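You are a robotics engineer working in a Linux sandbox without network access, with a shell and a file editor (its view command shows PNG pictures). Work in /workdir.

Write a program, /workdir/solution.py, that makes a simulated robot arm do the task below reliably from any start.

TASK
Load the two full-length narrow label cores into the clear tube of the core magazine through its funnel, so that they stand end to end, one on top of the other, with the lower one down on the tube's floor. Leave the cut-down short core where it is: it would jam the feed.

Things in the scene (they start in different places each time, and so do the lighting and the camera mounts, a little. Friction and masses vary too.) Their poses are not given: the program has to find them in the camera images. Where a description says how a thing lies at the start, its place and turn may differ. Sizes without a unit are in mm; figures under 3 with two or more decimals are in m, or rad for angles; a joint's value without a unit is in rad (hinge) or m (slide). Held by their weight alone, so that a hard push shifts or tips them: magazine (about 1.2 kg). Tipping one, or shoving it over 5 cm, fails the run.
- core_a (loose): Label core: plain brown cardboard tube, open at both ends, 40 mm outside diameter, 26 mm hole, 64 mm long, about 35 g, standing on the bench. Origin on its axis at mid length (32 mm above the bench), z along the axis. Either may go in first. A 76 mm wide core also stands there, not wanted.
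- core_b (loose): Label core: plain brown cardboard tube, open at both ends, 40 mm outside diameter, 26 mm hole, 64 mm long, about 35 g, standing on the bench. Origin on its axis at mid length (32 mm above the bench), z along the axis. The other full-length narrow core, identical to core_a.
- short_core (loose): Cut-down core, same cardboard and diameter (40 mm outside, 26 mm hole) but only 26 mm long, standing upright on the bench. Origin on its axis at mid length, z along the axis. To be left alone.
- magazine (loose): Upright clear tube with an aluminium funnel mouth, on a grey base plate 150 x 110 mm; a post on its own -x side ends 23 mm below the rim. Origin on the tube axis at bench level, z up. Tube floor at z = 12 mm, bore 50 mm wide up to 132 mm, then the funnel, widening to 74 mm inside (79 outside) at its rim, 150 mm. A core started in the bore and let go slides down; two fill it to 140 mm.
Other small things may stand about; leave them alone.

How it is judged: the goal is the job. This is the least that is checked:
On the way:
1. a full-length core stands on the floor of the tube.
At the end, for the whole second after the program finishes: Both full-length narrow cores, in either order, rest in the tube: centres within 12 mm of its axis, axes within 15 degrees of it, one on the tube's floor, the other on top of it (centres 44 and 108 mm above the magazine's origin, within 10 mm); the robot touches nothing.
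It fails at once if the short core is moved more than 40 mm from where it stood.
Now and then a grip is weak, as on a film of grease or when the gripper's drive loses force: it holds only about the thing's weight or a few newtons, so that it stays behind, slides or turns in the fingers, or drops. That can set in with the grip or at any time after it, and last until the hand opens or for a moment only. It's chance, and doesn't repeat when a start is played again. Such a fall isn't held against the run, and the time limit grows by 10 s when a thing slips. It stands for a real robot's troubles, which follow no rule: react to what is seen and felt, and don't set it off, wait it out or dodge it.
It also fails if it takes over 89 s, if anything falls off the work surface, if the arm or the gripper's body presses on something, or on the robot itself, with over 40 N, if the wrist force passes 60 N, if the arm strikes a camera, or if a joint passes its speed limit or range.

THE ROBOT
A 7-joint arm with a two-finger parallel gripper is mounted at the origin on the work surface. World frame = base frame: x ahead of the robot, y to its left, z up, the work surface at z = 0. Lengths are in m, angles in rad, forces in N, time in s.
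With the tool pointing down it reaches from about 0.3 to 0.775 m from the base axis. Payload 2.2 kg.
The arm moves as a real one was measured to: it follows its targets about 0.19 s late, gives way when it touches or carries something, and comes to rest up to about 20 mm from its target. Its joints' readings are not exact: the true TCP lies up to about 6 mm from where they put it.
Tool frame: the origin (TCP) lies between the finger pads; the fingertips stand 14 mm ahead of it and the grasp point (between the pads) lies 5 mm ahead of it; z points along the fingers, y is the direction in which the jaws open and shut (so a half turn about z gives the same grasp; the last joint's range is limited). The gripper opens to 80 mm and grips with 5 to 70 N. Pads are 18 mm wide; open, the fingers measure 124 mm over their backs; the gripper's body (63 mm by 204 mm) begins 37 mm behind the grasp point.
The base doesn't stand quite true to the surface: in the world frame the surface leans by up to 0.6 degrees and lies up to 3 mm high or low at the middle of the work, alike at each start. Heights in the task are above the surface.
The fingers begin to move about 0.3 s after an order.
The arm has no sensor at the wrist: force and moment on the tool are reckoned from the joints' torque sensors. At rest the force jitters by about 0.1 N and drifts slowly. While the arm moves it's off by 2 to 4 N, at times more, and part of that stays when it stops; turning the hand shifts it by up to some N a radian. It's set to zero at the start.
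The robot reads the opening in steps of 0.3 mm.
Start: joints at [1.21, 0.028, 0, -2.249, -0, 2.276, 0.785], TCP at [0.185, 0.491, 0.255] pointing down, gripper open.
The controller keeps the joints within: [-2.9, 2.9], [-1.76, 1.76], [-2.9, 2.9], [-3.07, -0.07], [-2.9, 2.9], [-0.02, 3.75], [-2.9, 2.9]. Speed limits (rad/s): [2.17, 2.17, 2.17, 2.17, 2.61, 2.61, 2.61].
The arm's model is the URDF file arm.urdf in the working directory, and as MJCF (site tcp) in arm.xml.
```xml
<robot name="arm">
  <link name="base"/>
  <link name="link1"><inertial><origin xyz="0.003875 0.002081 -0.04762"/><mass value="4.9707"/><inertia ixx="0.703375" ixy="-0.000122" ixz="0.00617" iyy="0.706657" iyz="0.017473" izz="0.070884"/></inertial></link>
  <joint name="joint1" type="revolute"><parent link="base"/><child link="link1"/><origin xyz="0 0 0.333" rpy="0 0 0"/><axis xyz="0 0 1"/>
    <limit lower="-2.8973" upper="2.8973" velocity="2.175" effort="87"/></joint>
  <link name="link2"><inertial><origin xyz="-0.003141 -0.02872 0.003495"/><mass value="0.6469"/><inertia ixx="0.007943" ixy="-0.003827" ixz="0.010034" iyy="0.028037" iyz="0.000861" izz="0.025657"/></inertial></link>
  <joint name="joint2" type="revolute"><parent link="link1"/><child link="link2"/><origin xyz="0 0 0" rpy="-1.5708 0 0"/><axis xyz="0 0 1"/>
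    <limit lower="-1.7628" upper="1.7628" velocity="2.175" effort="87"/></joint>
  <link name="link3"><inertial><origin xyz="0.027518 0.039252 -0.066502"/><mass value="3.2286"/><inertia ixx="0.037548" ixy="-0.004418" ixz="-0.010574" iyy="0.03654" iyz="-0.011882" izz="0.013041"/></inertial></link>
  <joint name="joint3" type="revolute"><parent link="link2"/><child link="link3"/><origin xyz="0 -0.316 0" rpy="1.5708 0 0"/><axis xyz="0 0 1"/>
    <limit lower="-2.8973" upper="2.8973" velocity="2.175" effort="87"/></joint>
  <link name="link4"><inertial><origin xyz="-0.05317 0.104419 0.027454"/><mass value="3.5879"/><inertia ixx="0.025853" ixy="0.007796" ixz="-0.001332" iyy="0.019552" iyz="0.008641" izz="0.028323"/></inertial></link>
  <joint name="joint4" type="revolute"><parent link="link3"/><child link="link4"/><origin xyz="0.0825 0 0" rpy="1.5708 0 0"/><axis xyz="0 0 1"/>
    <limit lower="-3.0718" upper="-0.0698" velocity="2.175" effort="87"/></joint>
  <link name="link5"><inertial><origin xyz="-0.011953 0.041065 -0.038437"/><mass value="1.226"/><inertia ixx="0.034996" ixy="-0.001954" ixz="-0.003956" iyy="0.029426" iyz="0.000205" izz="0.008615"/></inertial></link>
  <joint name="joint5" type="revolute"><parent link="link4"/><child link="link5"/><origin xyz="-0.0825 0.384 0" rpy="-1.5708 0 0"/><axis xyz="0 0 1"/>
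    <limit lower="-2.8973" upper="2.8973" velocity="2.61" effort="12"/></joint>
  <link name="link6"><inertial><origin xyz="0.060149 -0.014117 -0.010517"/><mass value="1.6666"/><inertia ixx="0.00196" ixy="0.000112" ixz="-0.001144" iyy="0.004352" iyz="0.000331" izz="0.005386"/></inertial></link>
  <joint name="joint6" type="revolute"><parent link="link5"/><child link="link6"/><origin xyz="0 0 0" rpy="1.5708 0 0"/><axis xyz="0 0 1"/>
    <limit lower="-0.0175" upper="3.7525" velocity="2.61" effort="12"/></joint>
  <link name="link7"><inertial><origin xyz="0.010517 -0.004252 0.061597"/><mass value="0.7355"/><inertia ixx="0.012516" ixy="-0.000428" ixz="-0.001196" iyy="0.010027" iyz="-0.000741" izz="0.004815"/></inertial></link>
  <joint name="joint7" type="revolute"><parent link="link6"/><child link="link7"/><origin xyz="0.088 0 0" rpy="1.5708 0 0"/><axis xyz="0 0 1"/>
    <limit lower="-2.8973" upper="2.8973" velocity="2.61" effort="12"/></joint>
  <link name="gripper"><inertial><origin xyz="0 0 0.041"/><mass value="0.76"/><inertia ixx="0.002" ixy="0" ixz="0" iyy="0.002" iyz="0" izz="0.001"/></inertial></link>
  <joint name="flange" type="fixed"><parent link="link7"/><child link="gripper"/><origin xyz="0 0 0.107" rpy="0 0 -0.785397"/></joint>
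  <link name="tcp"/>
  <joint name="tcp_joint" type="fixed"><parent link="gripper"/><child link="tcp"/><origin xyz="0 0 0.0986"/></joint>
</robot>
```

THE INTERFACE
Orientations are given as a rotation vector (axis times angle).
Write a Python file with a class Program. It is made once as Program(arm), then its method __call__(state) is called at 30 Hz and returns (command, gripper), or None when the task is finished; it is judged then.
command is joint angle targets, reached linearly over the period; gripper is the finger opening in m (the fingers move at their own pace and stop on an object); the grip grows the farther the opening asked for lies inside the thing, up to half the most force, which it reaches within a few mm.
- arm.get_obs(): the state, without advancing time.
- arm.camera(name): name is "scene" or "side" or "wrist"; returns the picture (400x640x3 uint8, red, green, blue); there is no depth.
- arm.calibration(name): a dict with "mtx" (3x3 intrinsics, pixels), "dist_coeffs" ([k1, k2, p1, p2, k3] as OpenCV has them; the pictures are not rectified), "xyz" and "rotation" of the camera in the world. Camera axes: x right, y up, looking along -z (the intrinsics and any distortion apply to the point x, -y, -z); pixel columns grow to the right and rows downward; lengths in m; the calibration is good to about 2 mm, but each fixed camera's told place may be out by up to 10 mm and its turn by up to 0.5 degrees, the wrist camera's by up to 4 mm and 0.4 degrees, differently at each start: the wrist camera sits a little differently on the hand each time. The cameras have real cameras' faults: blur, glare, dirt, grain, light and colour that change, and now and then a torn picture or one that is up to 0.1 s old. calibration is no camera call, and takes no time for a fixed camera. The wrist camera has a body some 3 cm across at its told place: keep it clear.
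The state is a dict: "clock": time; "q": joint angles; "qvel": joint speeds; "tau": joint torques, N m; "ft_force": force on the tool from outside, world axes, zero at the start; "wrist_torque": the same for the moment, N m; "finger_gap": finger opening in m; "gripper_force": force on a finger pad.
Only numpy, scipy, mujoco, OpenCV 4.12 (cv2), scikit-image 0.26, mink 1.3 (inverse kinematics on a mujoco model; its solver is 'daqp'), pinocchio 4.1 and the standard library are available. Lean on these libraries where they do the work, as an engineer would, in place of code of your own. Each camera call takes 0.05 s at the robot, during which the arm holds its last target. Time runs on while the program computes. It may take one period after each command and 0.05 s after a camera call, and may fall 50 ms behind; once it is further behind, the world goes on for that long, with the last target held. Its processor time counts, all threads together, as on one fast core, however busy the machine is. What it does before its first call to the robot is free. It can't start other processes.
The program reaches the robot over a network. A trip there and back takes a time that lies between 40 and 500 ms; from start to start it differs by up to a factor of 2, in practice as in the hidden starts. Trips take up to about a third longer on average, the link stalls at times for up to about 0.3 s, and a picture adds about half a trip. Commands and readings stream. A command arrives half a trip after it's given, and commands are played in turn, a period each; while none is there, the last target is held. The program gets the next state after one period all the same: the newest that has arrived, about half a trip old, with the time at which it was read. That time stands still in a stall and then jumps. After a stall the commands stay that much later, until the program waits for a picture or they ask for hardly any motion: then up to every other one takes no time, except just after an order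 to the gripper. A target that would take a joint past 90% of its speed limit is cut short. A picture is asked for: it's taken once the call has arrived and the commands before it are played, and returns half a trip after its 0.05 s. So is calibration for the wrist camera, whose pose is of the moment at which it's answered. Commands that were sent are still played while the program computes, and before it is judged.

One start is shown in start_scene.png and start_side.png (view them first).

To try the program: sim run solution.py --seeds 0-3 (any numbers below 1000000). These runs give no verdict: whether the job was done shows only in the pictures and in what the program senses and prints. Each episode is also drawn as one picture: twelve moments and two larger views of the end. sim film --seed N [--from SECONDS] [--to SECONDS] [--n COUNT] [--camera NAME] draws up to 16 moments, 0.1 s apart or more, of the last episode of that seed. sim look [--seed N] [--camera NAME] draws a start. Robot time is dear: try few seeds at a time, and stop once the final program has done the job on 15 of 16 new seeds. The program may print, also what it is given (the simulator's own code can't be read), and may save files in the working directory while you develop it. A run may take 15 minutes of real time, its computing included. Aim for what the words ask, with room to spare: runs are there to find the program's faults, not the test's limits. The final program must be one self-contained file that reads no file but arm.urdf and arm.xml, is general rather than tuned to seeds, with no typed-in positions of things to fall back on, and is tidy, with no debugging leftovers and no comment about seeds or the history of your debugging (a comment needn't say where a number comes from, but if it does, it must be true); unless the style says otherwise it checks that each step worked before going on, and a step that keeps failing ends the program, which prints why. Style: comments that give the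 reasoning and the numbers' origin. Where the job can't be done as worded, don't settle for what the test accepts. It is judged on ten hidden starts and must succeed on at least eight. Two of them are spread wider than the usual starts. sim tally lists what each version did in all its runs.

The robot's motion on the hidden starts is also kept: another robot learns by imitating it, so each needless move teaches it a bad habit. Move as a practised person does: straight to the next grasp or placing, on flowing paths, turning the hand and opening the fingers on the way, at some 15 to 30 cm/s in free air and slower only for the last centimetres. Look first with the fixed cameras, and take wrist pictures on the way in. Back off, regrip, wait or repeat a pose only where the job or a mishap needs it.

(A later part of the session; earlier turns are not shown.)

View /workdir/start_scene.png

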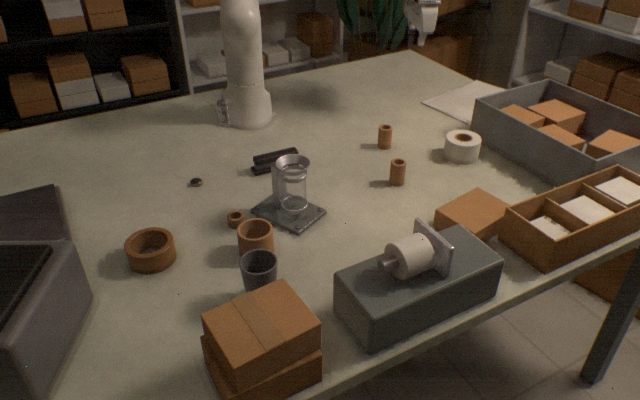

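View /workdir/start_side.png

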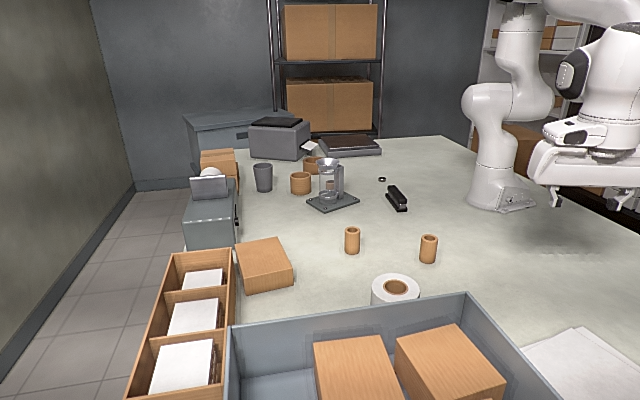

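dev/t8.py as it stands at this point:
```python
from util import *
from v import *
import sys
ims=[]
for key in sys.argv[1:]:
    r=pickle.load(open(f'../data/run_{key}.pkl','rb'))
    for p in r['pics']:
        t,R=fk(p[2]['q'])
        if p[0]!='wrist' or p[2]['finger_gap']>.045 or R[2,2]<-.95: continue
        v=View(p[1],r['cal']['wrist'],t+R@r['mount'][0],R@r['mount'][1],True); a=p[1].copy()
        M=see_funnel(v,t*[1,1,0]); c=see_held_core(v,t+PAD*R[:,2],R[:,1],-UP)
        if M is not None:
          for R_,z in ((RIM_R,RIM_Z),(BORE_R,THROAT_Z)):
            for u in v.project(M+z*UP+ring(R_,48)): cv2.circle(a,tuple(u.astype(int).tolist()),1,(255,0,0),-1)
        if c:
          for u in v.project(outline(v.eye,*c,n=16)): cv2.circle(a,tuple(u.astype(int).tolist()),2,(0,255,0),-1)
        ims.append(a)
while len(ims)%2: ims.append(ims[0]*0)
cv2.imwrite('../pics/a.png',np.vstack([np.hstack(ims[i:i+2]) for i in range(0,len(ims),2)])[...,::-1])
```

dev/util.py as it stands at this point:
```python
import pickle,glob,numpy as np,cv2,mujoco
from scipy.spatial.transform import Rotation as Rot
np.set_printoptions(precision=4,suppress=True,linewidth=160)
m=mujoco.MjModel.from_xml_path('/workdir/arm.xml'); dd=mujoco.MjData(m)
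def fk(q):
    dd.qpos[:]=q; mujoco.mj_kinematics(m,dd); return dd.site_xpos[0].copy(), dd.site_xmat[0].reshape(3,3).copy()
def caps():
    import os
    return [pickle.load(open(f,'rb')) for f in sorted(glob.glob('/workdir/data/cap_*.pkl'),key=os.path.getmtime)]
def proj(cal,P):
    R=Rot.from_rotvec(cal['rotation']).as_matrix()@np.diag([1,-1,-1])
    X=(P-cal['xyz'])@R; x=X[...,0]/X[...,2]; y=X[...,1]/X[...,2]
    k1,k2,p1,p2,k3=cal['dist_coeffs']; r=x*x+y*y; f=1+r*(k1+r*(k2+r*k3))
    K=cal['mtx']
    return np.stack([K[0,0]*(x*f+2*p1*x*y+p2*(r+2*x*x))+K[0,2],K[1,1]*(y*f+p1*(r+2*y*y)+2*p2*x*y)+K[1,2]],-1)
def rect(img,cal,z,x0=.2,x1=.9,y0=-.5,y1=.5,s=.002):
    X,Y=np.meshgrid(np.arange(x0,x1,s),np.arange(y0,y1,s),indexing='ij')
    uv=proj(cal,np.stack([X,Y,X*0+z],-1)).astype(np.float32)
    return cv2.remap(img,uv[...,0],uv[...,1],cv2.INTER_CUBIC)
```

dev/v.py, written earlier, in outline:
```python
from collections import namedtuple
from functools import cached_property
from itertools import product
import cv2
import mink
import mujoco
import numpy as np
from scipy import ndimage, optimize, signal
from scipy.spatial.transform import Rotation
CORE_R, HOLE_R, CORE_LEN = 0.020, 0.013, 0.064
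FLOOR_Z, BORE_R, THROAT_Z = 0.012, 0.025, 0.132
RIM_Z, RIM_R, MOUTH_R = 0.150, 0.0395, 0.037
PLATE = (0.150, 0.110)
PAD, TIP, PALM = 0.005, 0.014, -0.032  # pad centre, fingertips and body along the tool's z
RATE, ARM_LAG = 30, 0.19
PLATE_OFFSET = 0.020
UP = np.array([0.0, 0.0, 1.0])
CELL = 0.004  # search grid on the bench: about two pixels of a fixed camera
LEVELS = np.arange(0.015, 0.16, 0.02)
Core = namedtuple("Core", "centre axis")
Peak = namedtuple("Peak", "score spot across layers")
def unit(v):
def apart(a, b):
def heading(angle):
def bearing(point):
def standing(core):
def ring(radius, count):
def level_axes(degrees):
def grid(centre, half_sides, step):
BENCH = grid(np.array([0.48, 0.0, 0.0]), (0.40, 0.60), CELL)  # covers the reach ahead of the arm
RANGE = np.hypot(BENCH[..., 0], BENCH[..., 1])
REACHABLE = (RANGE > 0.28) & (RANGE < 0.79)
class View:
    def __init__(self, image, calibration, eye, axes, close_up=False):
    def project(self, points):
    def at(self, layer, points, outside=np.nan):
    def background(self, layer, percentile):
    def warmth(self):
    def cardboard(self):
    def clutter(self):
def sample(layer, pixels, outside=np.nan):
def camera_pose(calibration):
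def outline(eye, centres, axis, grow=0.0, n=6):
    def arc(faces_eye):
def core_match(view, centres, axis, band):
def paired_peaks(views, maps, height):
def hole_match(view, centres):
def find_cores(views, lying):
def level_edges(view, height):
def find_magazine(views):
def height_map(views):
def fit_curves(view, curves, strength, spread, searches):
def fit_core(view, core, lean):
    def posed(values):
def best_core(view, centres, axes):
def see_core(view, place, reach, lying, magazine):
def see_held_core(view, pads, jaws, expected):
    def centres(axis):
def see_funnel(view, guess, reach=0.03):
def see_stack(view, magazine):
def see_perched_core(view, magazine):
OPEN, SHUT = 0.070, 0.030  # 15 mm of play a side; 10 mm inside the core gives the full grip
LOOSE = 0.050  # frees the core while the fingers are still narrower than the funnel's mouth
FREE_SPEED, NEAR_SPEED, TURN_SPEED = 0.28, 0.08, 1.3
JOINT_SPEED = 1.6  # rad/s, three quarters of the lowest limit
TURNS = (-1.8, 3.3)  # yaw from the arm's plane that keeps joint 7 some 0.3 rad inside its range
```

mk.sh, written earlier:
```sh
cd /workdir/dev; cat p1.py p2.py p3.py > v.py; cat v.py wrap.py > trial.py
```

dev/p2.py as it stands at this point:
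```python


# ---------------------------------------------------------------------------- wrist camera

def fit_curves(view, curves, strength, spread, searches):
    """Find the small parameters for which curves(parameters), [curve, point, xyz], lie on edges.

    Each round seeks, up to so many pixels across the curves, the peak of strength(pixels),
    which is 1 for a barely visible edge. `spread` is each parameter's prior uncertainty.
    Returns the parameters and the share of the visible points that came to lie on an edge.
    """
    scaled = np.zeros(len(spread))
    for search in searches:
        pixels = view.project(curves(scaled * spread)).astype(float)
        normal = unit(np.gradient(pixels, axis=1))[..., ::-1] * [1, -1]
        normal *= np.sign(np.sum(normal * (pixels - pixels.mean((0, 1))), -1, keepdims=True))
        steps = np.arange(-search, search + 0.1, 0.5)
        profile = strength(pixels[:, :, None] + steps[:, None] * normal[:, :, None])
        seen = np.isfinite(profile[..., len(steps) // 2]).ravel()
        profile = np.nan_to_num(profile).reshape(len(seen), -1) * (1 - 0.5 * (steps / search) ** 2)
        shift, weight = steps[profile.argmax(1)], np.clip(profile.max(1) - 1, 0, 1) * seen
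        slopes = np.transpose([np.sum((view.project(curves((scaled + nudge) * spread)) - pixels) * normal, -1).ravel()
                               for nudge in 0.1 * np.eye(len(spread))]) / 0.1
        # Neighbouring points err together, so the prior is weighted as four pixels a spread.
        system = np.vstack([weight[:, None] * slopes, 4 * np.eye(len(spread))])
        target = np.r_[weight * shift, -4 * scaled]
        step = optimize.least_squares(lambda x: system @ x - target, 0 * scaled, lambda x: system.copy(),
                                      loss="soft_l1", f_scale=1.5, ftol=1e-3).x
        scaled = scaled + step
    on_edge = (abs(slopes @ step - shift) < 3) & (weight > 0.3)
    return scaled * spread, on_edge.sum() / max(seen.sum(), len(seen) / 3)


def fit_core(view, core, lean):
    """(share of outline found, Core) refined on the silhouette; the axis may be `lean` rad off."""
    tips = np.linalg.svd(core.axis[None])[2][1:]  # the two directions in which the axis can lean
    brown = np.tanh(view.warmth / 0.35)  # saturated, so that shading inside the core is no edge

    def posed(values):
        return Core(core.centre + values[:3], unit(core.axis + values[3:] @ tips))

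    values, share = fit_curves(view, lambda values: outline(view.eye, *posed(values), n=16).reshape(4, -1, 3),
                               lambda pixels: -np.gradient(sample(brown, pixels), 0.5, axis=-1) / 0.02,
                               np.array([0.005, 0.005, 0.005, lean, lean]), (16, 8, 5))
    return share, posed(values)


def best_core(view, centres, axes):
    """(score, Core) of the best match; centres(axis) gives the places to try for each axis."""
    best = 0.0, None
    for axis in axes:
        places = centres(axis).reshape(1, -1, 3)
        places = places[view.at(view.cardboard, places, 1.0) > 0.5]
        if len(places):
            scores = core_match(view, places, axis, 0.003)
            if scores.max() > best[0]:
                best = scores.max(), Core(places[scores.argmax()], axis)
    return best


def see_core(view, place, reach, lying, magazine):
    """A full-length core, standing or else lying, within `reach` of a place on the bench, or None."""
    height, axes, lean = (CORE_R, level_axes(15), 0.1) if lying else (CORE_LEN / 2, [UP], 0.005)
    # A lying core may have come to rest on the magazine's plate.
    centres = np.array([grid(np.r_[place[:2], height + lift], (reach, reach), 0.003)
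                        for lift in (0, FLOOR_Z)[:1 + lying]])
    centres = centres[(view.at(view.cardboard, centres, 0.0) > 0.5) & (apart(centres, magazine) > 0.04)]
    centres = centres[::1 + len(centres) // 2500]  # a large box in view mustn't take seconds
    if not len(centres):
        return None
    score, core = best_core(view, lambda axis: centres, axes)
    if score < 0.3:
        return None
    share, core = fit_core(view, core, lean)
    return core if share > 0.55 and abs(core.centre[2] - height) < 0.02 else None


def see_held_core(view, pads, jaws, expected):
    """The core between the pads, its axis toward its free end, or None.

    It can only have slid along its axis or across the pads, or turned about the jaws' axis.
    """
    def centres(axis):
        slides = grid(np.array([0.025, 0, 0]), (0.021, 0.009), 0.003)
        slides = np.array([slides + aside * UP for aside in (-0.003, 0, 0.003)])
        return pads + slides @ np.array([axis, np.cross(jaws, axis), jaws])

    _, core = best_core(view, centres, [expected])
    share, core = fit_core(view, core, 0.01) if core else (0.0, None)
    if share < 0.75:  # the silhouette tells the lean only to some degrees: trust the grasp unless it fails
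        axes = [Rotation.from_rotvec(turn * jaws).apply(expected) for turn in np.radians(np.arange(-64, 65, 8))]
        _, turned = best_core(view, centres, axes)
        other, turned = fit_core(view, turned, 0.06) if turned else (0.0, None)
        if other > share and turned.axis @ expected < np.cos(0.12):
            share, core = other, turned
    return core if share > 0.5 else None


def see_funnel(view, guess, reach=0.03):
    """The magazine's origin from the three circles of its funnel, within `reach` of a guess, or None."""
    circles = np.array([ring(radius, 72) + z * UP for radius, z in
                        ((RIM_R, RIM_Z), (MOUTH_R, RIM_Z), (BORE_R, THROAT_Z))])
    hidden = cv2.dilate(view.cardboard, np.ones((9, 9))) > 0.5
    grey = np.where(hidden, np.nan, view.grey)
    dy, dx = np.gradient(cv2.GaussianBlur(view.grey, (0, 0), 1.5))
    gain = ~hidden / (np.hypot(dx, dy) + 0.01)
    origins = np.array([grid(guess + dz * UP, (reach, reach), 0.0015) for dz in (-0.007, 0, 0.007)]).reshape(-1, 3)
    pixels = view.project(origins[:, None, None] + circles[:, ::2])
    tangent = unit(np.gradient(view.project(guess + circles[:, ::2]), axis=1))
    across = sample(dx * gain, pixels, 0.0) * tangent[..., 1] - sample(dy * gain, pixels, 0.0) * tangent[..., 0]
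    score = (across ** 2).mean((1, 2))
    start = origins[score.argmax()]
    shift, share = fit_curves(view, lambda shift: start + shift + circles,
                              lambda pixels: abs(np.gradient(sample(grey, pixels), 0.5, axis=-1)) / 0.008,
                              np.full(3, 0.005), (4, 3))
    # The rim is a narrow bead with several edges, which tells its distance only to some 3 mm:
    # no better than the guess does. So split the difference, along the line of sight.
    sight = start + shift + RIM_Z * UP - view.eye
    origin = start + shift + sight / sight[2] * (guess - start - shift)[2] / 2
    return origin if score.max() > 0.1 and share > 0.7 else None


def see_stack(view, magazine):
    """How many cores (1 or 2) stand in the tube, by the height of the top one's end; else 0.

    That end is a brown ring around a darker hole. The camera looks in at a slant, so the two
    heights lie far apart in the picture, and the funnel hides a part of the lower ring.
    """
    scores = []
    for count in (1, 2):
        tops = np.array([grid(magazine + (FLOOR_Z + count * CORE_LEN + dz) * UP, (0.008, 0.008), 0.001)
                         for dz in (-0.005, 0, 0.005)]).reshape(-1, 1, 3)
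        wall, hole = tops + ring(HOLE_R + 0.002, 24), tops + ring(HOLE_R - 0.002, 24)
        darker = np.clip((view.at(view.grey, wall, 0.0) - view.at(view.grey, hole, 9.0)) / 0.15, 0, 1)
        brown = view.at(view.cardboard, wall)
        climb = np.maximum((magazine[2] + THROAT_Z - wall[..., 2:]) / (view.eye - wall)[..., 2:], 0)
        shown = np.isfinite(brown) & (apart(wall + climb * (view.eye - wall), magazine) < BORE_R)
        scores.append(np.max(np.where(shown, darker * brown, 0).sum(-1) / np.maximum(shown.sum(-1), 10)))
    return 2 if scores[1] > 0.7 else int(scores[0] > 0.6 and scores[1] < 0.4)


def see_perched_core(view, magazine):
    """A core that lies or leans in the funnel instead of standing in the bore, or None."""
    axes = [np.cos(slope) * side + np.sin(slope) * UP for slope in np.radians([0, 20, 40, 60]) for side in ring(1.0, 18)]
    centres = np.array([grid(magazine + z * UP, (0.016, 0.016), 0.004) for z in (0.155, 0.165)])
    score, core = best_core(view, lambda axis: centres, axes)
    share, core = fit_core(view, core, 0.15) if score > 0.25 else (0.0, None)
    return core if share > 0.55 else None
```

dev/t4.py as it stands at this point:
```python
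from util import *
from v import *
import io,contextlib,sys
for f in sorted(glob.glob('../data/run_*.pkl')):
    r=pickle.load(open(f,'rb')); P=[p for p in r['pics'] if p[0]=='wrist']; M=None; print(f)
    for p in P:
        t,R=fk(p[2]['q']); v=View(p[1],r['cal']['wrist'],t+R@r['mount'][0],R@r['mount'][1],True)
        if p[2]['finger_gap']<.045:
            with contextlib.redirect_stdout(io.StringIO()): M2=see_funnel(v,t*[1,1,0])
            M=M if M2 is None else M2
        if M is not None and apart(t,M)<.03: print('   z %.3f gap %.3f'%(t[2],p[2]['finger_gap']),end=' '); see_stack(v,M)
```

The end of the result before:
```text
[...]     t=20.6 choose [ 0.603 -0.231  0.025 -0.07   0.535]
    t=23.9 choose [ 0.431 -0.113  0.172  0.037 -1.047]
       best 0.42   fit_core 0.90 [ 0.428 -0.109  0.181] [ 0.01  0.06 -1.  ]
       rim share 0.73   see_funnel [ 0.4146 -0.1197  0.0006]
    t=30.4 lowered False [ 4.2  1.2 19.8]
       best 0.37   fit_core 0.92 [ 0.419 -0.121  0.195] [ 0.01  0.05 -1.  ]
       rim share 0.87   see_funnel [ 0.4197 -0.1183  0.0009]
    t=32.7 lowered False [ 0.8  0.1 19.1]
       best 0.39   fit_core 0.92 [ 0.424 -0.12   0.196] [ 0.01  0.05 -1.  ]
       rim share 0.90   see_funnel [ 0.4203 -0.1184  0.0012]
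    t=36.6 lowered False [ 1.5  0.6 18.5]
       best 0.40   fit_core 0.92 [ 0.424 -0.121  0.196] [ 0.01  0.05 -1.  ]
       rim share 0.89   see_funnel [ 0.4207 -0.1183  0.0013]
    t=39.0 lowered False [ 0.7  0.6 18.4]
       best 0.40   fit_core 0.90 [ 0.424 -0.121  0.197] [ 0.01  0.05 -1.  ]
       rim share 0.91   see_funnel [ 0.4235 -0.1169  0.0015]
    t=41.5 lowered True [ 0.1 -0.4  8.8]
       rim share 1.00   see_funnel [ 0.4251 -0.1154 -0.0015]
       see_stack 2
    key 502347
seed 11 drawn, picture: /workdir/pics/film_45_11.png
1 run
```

```bash
cd /workdir; sim film --seed 17 --from 13 --to 46 --n 16 --camera side; cd dev; python t8.py 502347
```

View /workdir/pics/part_2_17.png

View /workdir/pics/a.png

```text
picture: /workdir/pics/part_2_17.png
```

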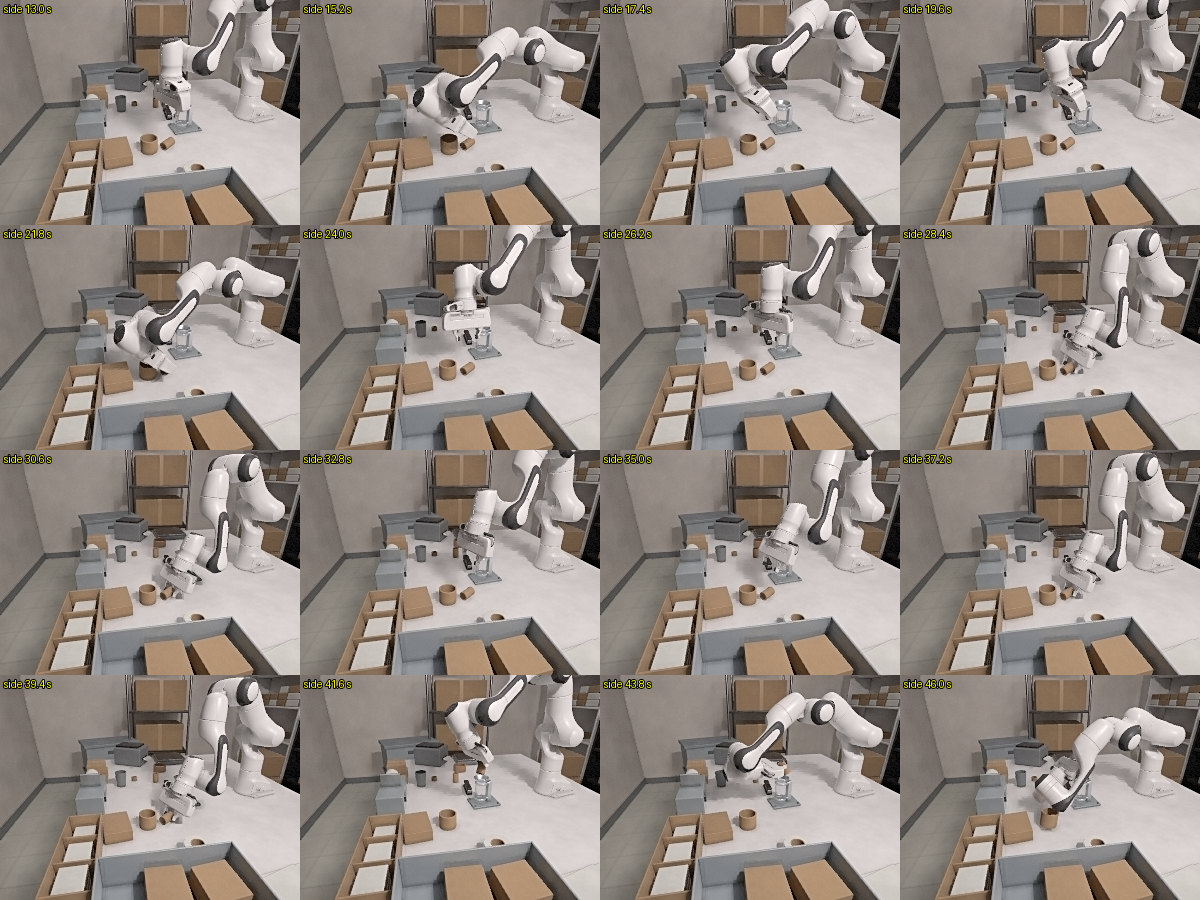

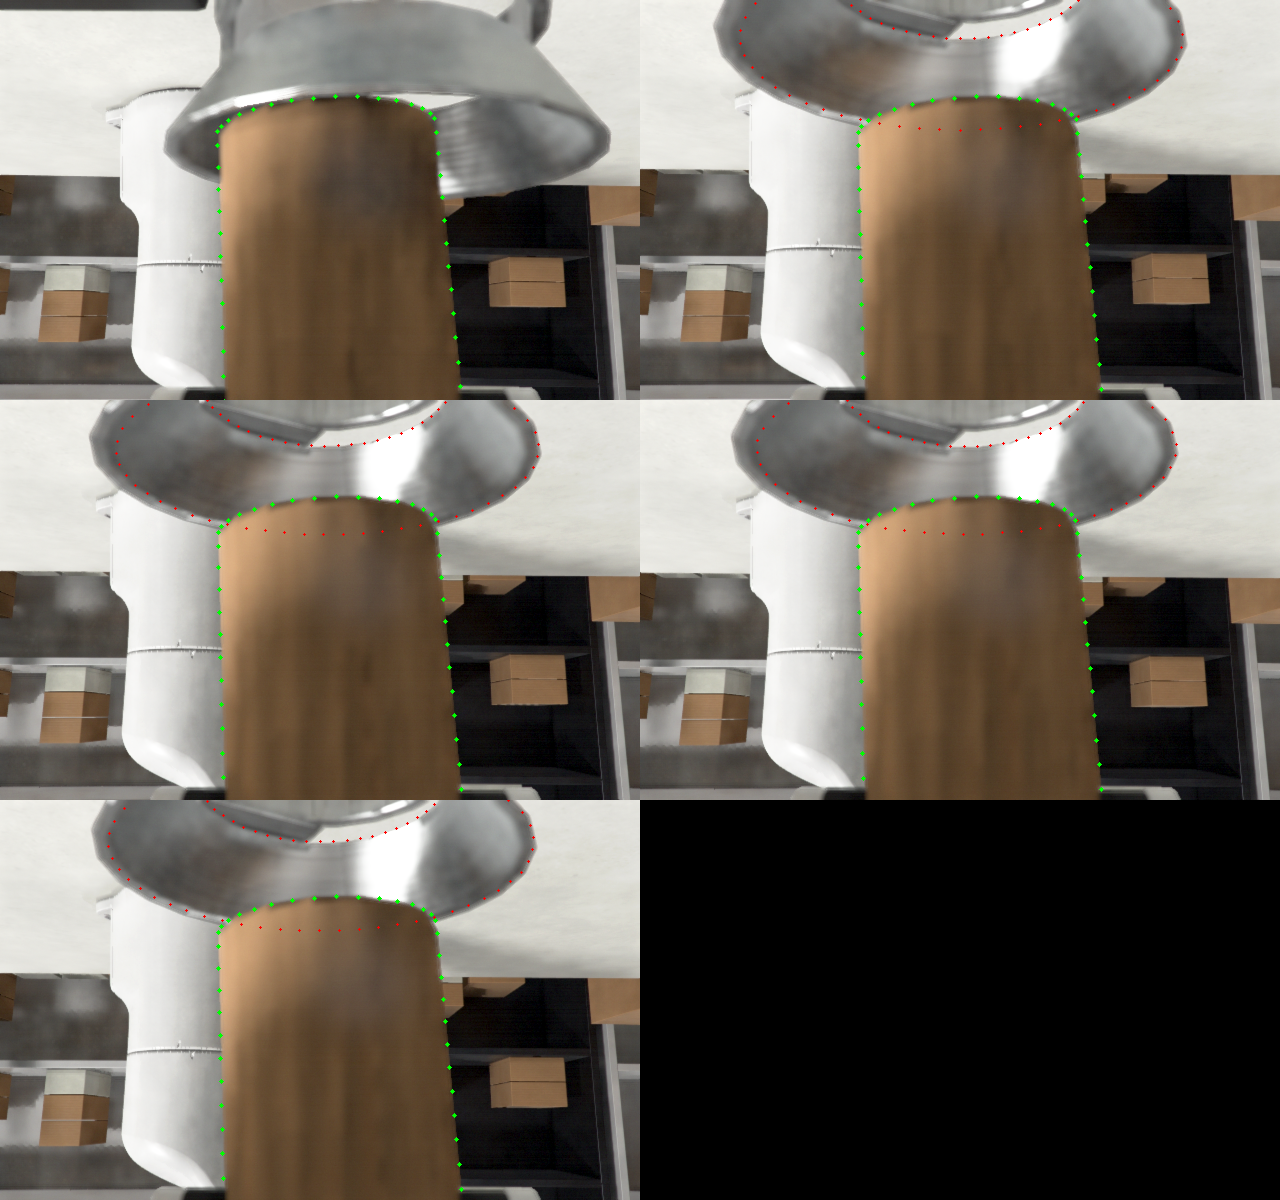

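```bash
cd /workdir/dev; python - <<'E'
from util import *
r=pickle.load(open('../data/run_502347.pkl','rb'))
for i,(st,q,g,pose,_,t) in enumerate(r['log']):
    if 23.8<st['clock']<30 and i%6==0: print('%.2f'%st['clock'],pose.round(3),((fk(q)[0]-pose[:3])*1000).round(0),((fk(st['q'])[0]-pose[:3])*1000).round(0),q.round(2),(st['q']-q).round(2),st['ft_force'].round(0))
print([round(p[2]['clock'],2) for p in r['pics']])
E
python - <<'E'
def rep(a,b):
    global s
    assert a in s,a
    s=s.replace(a,b)
s=open('p2.py').read()
rep("""    origins = np.array([grid(guess + dz * UP, (reach, reach), 0.0015) for dz in (-0.007, 0, 0.007)]).reshape(-1, 3)
""","""    # Candidates are 5 pixels apart across the line of sight; along it, coarser steps will do.
    sight = guess + RIM_Z * UP - view.eye
    frame = np.linalg.svd(sight[None])[2][::-1]
    sheet = grid(0.0, (reach, reach), 5 * np.linalg.norm(sight) / view.mtx[0, 0])
    offsets = np.array([sheet + along * UP for along in np.arange(-reach, reach + 0.001, 0.005)]) @ frame
    origins = guess + offsets[(abs(offsets[..., 2]) < 0.008) & (apart(offsets, 0.0) < reach)]
""")
rep("""    sight = start + shift + RIM_Z * UP - view.eye
    origin = start + shift + sight / sight[2] * (guess - start - shift)[2] / 2
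""","""    origin = start + shift + frame[2] * frame[2, 2] * (guess - start - shift)[2] / 2
""")
open('p2.py','w').write(s)
E
sh mk.sh; cat > t9.py <<'E'
from util import *
import v as V; from v import *
import time,sys
f=V.fit_curves
def g(*a):
    r=f(*a); print('(%.2f)'%r[1],end=''); return r
V.fit_curves=g
for fn in sorted(glob.glob('../data/run_*.pkl')):
    r=pickle.load(open(fn,'rb')); P=[p for p in r['pics'] if p[0]=='wrist']
    def view(p):
        t,R=fk(p[2]['q']); return View(p[1],r['cal']['wrist'],t+R@r['mount'][0],R@r['mount'][1],True),t,R
    v,t,R=view(P[-1]); M=see_funnel(v,t*[1,1,0]); print(fn[-10:],M.round(4),end=' ')
    for p in P:
        v,t,R=view(p)
        if p[2]['finger_gap']<.045:
            t0=time.time(); m=see_funnel(v,M*[1,1,0]+[.008,-.006,0]); print('T' if R[2,2]>-.9 else '',None if m is None else ((m-M)*1000).round(0),end=' ')
    print('%.2f'%(time.time()-t0))
E
OMP_NUM_THREADS=1 python t9.py
```

```text
23.93 [ 0.603 -0.231  0.026 -0.07   0.535] [-1.  2.  9.] [ 0.  1. -1.] [-0.25  0.73 -0.01 -1.88  1.62  3.05 -0.99] [-0.02  0.03  0.01  0.02  0.01 -0.01 -0.03] [-3.  1. -1.]
24.12 [ 0.603 -0.231  0.045 -0.07   0.535] [-3.  2. 10.] [  0.   1. -20.] [-0.25  0.68 -0.01 -1.93  1.54  3.05 -0.9 ] [-0.02  0.08  0.01  0.07  0.09 -0.01 -0.11] [-2.  1. -1.]
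24.32 [ 0.603 -0.231  0.095 -0.07   0.535] [-4.  1.  9.] [  0.   1. -70.] [-0.27  0.55 -0.01 -2.03  1.29  3.01 -0.67] [-0.    0.21  0.02  0.17  0.34  0.02 -0.35] [-3.  1. -1.]
24.52 [ 0.602 -0.231  0.132 -0.07   0.531] [-4.  1.  9.] [  6.  -3. -91.] [-0.28  0.46 -0.01 -2.09  1.07  3.   -0.46] [ 0.01  0.27  0.02  0.21  0.45  0.04 -0.45] [-3.  0. -2.]
24.69 [ 0.6   -0.229  0.156 -0.068  0.506] [-5.  1. 10.] [ 16. -10. -73.] [-0.29  0.39 -0.02 -2.14  0.84  2.97 -0.24] [ 0.02  0.25  0.01  0.2   0.46  0.07 -0.45] [-3. -1. -1.]
24.91 [ 0.592 -0.224  0.175 -0.064  0.44 ] [-5.  1. 10.] [ 23. -12. -40.] [-0.32  0.33 -0.02 -2.18  0.53  2.9   0.03] [ 0.04  0.19  0.01  0.16  0.54  0.13 -0.5 ] [-1. -1. -2.]
25.10 [ 0.581 -0.216  0.188 -0.056  0.334] [-4.  2. 10.] [ 29. -16. -29.] [-0.35  0.27 -0.   -2.19  0.27  2.76  0.27] [ 0.06  0.17 -0.01  0.1   0.58  0.23 -0.52] [-0. -1. -2.]
25.32 [ 0.567 -0.207  0.198 -0.048  0.207] [-1.  1. 11.] [ 34. -19. -23.] [-0.36  0.24  0.   -2.15  0.11  2.59  0.4 ] [ 0.04  0.13 -0.02  0.02  0.42  0.33 -0.38] [-2. -3. -1.]
25.52 [ 0.553 -0.197  0.208 -0.039  0.078] [-0.  3. 11.] [ 36. -21. -21.] [-0.34  0.22  0.   -2.12  0.02  2.4   0.48] [ 0.01  0.11 -0.02 -0.03  0.27  0.38 -0.25] [-1. -2.  0.]
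25.69 [ 0.539 -0.187  0.217 -0.03  -0.052] [-1.  3. 11.] [ 34. -21. -22.] [-0.33  0.21  0.   -2.07 -0.03  2.23  0.53] [-0.02  0.07 -0.01 -0.08  0.18  0.41 -0.17] [-1.  0.  3.]
25.89 [ 0.525 -0.178  0.225 -0.022 -0.182] [3. 2. 6.] [ 31. -19. -19.] [-0.31  0.23  0.   -2.   -0.07  2.05  0.55] [-0.04  0.01 -0.01 -0.12  0.12  0.41 -0.12] [-0. -0.  1.]
26.11 [ 0.506 -0.165  0.231 -0.01  -0.355] [2. 2. 6.] [ 33. -22. -14.] [-0.28  0.26  0.   -1.93 -0.11  1.84  0.58] [-0.05 -0.04 -0.   -0.15  0.1   0.43 -0.09] [-2.  0.  2.]
26.30 [ 0.478 -0.145  0.232  0.008 -0.614] [2. 2. 6.] [ 46. -32.  -7.] [-0.23  0.33  0.   -1.84 -0.15  1.56  0.61] [-0.08 -0.11 -0.   -0.2   0.1   0.54 -0.09] [-2. -2.  1.]
26.50 [ 0.451 -0.126  0.232  0.025 -0.868] [2. 2. 6.] [ 52. -38.   1.] [-0.19  0.42  0.   -1.77 -0.18  1.32  0.62] [-0.1  -0.18 -0.   -0.21  0.09  0.57 -0.08] [0. 1. 1.]
26.73 [ 0.434 -0.114  0.224  0.035 -1.025] [2. 2. 6.] [ 36. -27.  15.] [-0.16  0.48  0.   -1.74 -0.19  1.2   0.63] [-0.08 -0.19 -0.   -0.15  0.06  0.39 -0.05] [1. 1. 0.]
26.93 [ 0.431 -0.113  0.215  0.037 -1.047] [0. 2. 2.] [ 14. -10.  22.] [-0.16  0.49  0.   -1.77 -0.19  1.23  0.64] [-0.04 -0.11 -0.   -0.05  0.03  0.13 -0.03] [ 1.  0. -0.]
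27.10 [ 0.431 -0.113  0.214  0.037 -1.047] [-0.  2.  1.] [ 2.  1. 11.] [-0.16  0.49  0.   -1.77 -0.19  1.23  0.64] [-0.01 -0.04 -0.   -0.02  0.02  0.03 -0.02] [1. 1. 0.]
27.30 [ 0.431 -0.113  0.214  0.037 -1.047] [-1.  2.  1.] [-1.  3. -5.] [-0.16  0.48  0.   -1.77 -0.19  1.23  0.64] [-0.    0.   -0.   -0.01  0.01  0.02 -0.02] [ 2. -0.  1.]
27.92 [ 0.428 -0.115  0.215  0.037 -1.047] [-4. -1.  7.] [ 2.  5. -7.] [-0.17  0.45  0.01 -1.8  -0.2   1.24  0.61] [ 0.01  0.04 -0.    0.02  0.01  0.01  0.02] [ 3. -0.  1.]
28.09 [ 0.419 -0.121  0.211  0.037 -1.046] [-4. -1.  7.] [11. 11. -4.] [-0.19  0.44  0.01 -1.84 -0.21  1.27  0.6 ] [ 0.02  0.06 -0.    0.06  0.02 -0.01  0.02] [ 3. -0.  1.]
28.32 [ 0.417 -0.122  0.198  0.037 -1.046] [-2. -0.  1.] [13.  9. 12.] [-0.19  0.47  0.01 -1.84 -0.21  1.29  0.63] [ 0.02  0.01 -0.    0.06  0.02 -0.04 -0.01] [2. 1. 2.]
28.52 [ 0.417 -0.122  0.183  0.037 -1.046] [-2.  1.  1.] [ 9.  4. 28.] [-0.19  0.5   0.01 -1.84 -0.2   1.32  0.64] [ 0.01 -0.02 -0.    0.05  0.01 -0.07 -0.02] [1. 2. 2.]
28.73 [ 0.417 -0.122  0.176  0.037 -1.046] [-2.  1.  1.] [ 2.  1. 26.] [-0.19  0.51  0.01 -1.84 -0.2   1.33  0.64] [ 0.   -0.03 -0.    0.03  0.   -0.06 -0.02] [4. 2. 5.]
28.93 [ 0.417 -0.122  0.175  0.037 -1.046] [-2.  1.  1.] [ 4.  1. 20.] [-0.19  0.51  0.01 -1.84 -0.2   1.33  0.64] [ 0.   -0.02 -0.    0.03  0.   -0.04 -0.02] [ 6.  1. 12.]
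29.12 [ 0.417 -0.122  0.175  0.037 -1.046] [-2.  1.  1.] [ 4.  1. 20.] [-0.19  0.51  0.01 -1.84 -0.2   1.33  0.64] [ 0.   -0.02 -0.    0.03  0.   -0.04 -0.02] [ 6.  1. 13.]
29.32 [ 0.417 -0.122  0.175  0.037 -1.046] [-2.  1.  1.] [ 4.  1. 20.] [-0.19  0.51  0.01 -1.84 -0.2   1.33  0.64] [ 0.   -0.02 -0.    0.03  0.   -0.04 -0.02] [ 6.  1. 14.]
29.52 [ 0.417 -0.122  0.175  0.037 -1.046] [-2.  1.  1.] [ 4.  1. 20.] [-0.19  0.51  0.01 -1.84 -0.2   1.33  0.64] [ 0.   -0.02 -0.    0.03  0.   -0.04 -0.02] [ 6.  1. 14.]
29.73 [ 0.417 -0.122  0.175  0.037 -1.046] [-2.  1.  1.] [ 4.  1. 20.] [-0.19  0.51  0.01 -1.84 -0.2   1.33  0.64] [ 0.   -0.02 -0.    0.03  0.   -0.04 -0.02] [ 6.  1. 14.]
29.91 [ 0.417 -0.122  0.175  0.037 -1.046] [-2.  1.  1.] [ 4.  1. 20.] [-0.19  0.51  0.01 -1.84 -0.2   1.33  0.64] [ 0.   -0.02 -0.    0.03  0.   -0.04 -0.02] [ 6.  2. 14.]
[0.22, 0.51, 5.22, 9.28, 9.56, 11.72, 16.06, 18.38, 20.57, 27.64, 31.66, 34.01, 37.97, 40.32, 44.03]
(0.92)104340.pkl [ 0.6222  0.0747 -0.003 ] (0.94) [2. 2. 3.] (0.89) [ 2. -0. -0.] 0.10
(0.98)162412.pkl [ 0.6165 -0.0074 -0.    ] (0.97) [1. 0. 1.] (1.00) [ 1. -0.  2.] 0.08
(0.92)223854.pkl [0.6117 0.0272 0.0013] (1.00) [ 2.  3. -1.] (1.00) [ 2.  1. -1.] 0.08
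(0.97)301897.pkl [ 0.6266 -0.0033  0.0001] (0.93) [ 1. -4.  2.] (0.93) [ 2. -2.  1.] 0.08
(0.99)391648.pkl [ 0.577  -0.1581 -0.0018] (0.98) [2. 1. 1.] (0.99) [ 1. -1.  3.] 0.09
(0.92)417631.pkl [0.5406 0.0627 0.0025] (0.95)T [ 5. -1. -2.] (0.98) [ 2. -1. -2.] 0.07
(0.97)447648.pkl [ 0.7034 -0.0529 -0.0029] (0.95) [3. 3. 2.] (0.94) [3. 0. 0.] 0.09
(1.00)502347.pkl [ 0.4246 -0.1158 -0.0012] (0.98) [ 1.  3. -1.] (0.70)T [ 1. -2.  5.] (0.98)T [-1. -1.  4.] (0.95)T [-3. -2.  3.] (0.92)T [-4. -3.  2.] (0.94)T [-3. -2.  3.] 0.17
(1.00)527147.pkl [0.6585 0.0211 0.0004] (0.98) [ 1.  4. -3.] (0.99) [0. 3. 0.] 0.09
(0.99)581673.pkl [ 0.5871 -0.1075 -0.0031] (0.98) [ 2. 23.  2.] (1.00) [ 4. 10. -1.] 0.08
(0.98)591423.pkl [ 0.4856 -0.0627 -0.0003] (0.99) [ 3.  2. -0.] (0.97) [ 0. -2. -2.] 0.08
(0.97)609726.pkl [ 0.6927 -0.0264 -0.0007] (0.97) [0. 2. 2.] (0.99) [ 1. -1.  1.] 0.08
(0.95)620097.pkl [0.6081 0.0655 0.0024] (0.94)T [-0. -2.  1.] (0.98) [-1. -2. -2.] (0.99) [-2. -1. -2.] 0.10
(1.00)656844.pkl [ 0.5765  0.0084 -0.0002] (0.98) [-1. -1.  2.] (1.00) [ 1. -0.  1.] 0.10
(1.00)844229.pkl [ 0.5716  0.0313 -0.0024] (0.99) [ 1. -1.  3.] (0.99) [ 0. -0.  1.] 0.08
(0.95)863287.pkl [ 0.4625  0.0294 -0.0011] (0.99) [ 2. -0.  1.] (0.98) [ 1. -0.  1.] 0.09
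(1.00)937048.pkl [ 0.6828  0.0134 -0.0031] (0.98) [3. 2. 2.] (0.98) [ 0. -1.  0.] 0.08
(1.00)957010.pkl [0.6074 0.0574 0.0001] (0.99) [1. 2. 1.] (0.99) [ 1. -0.  1.] 0.08
```

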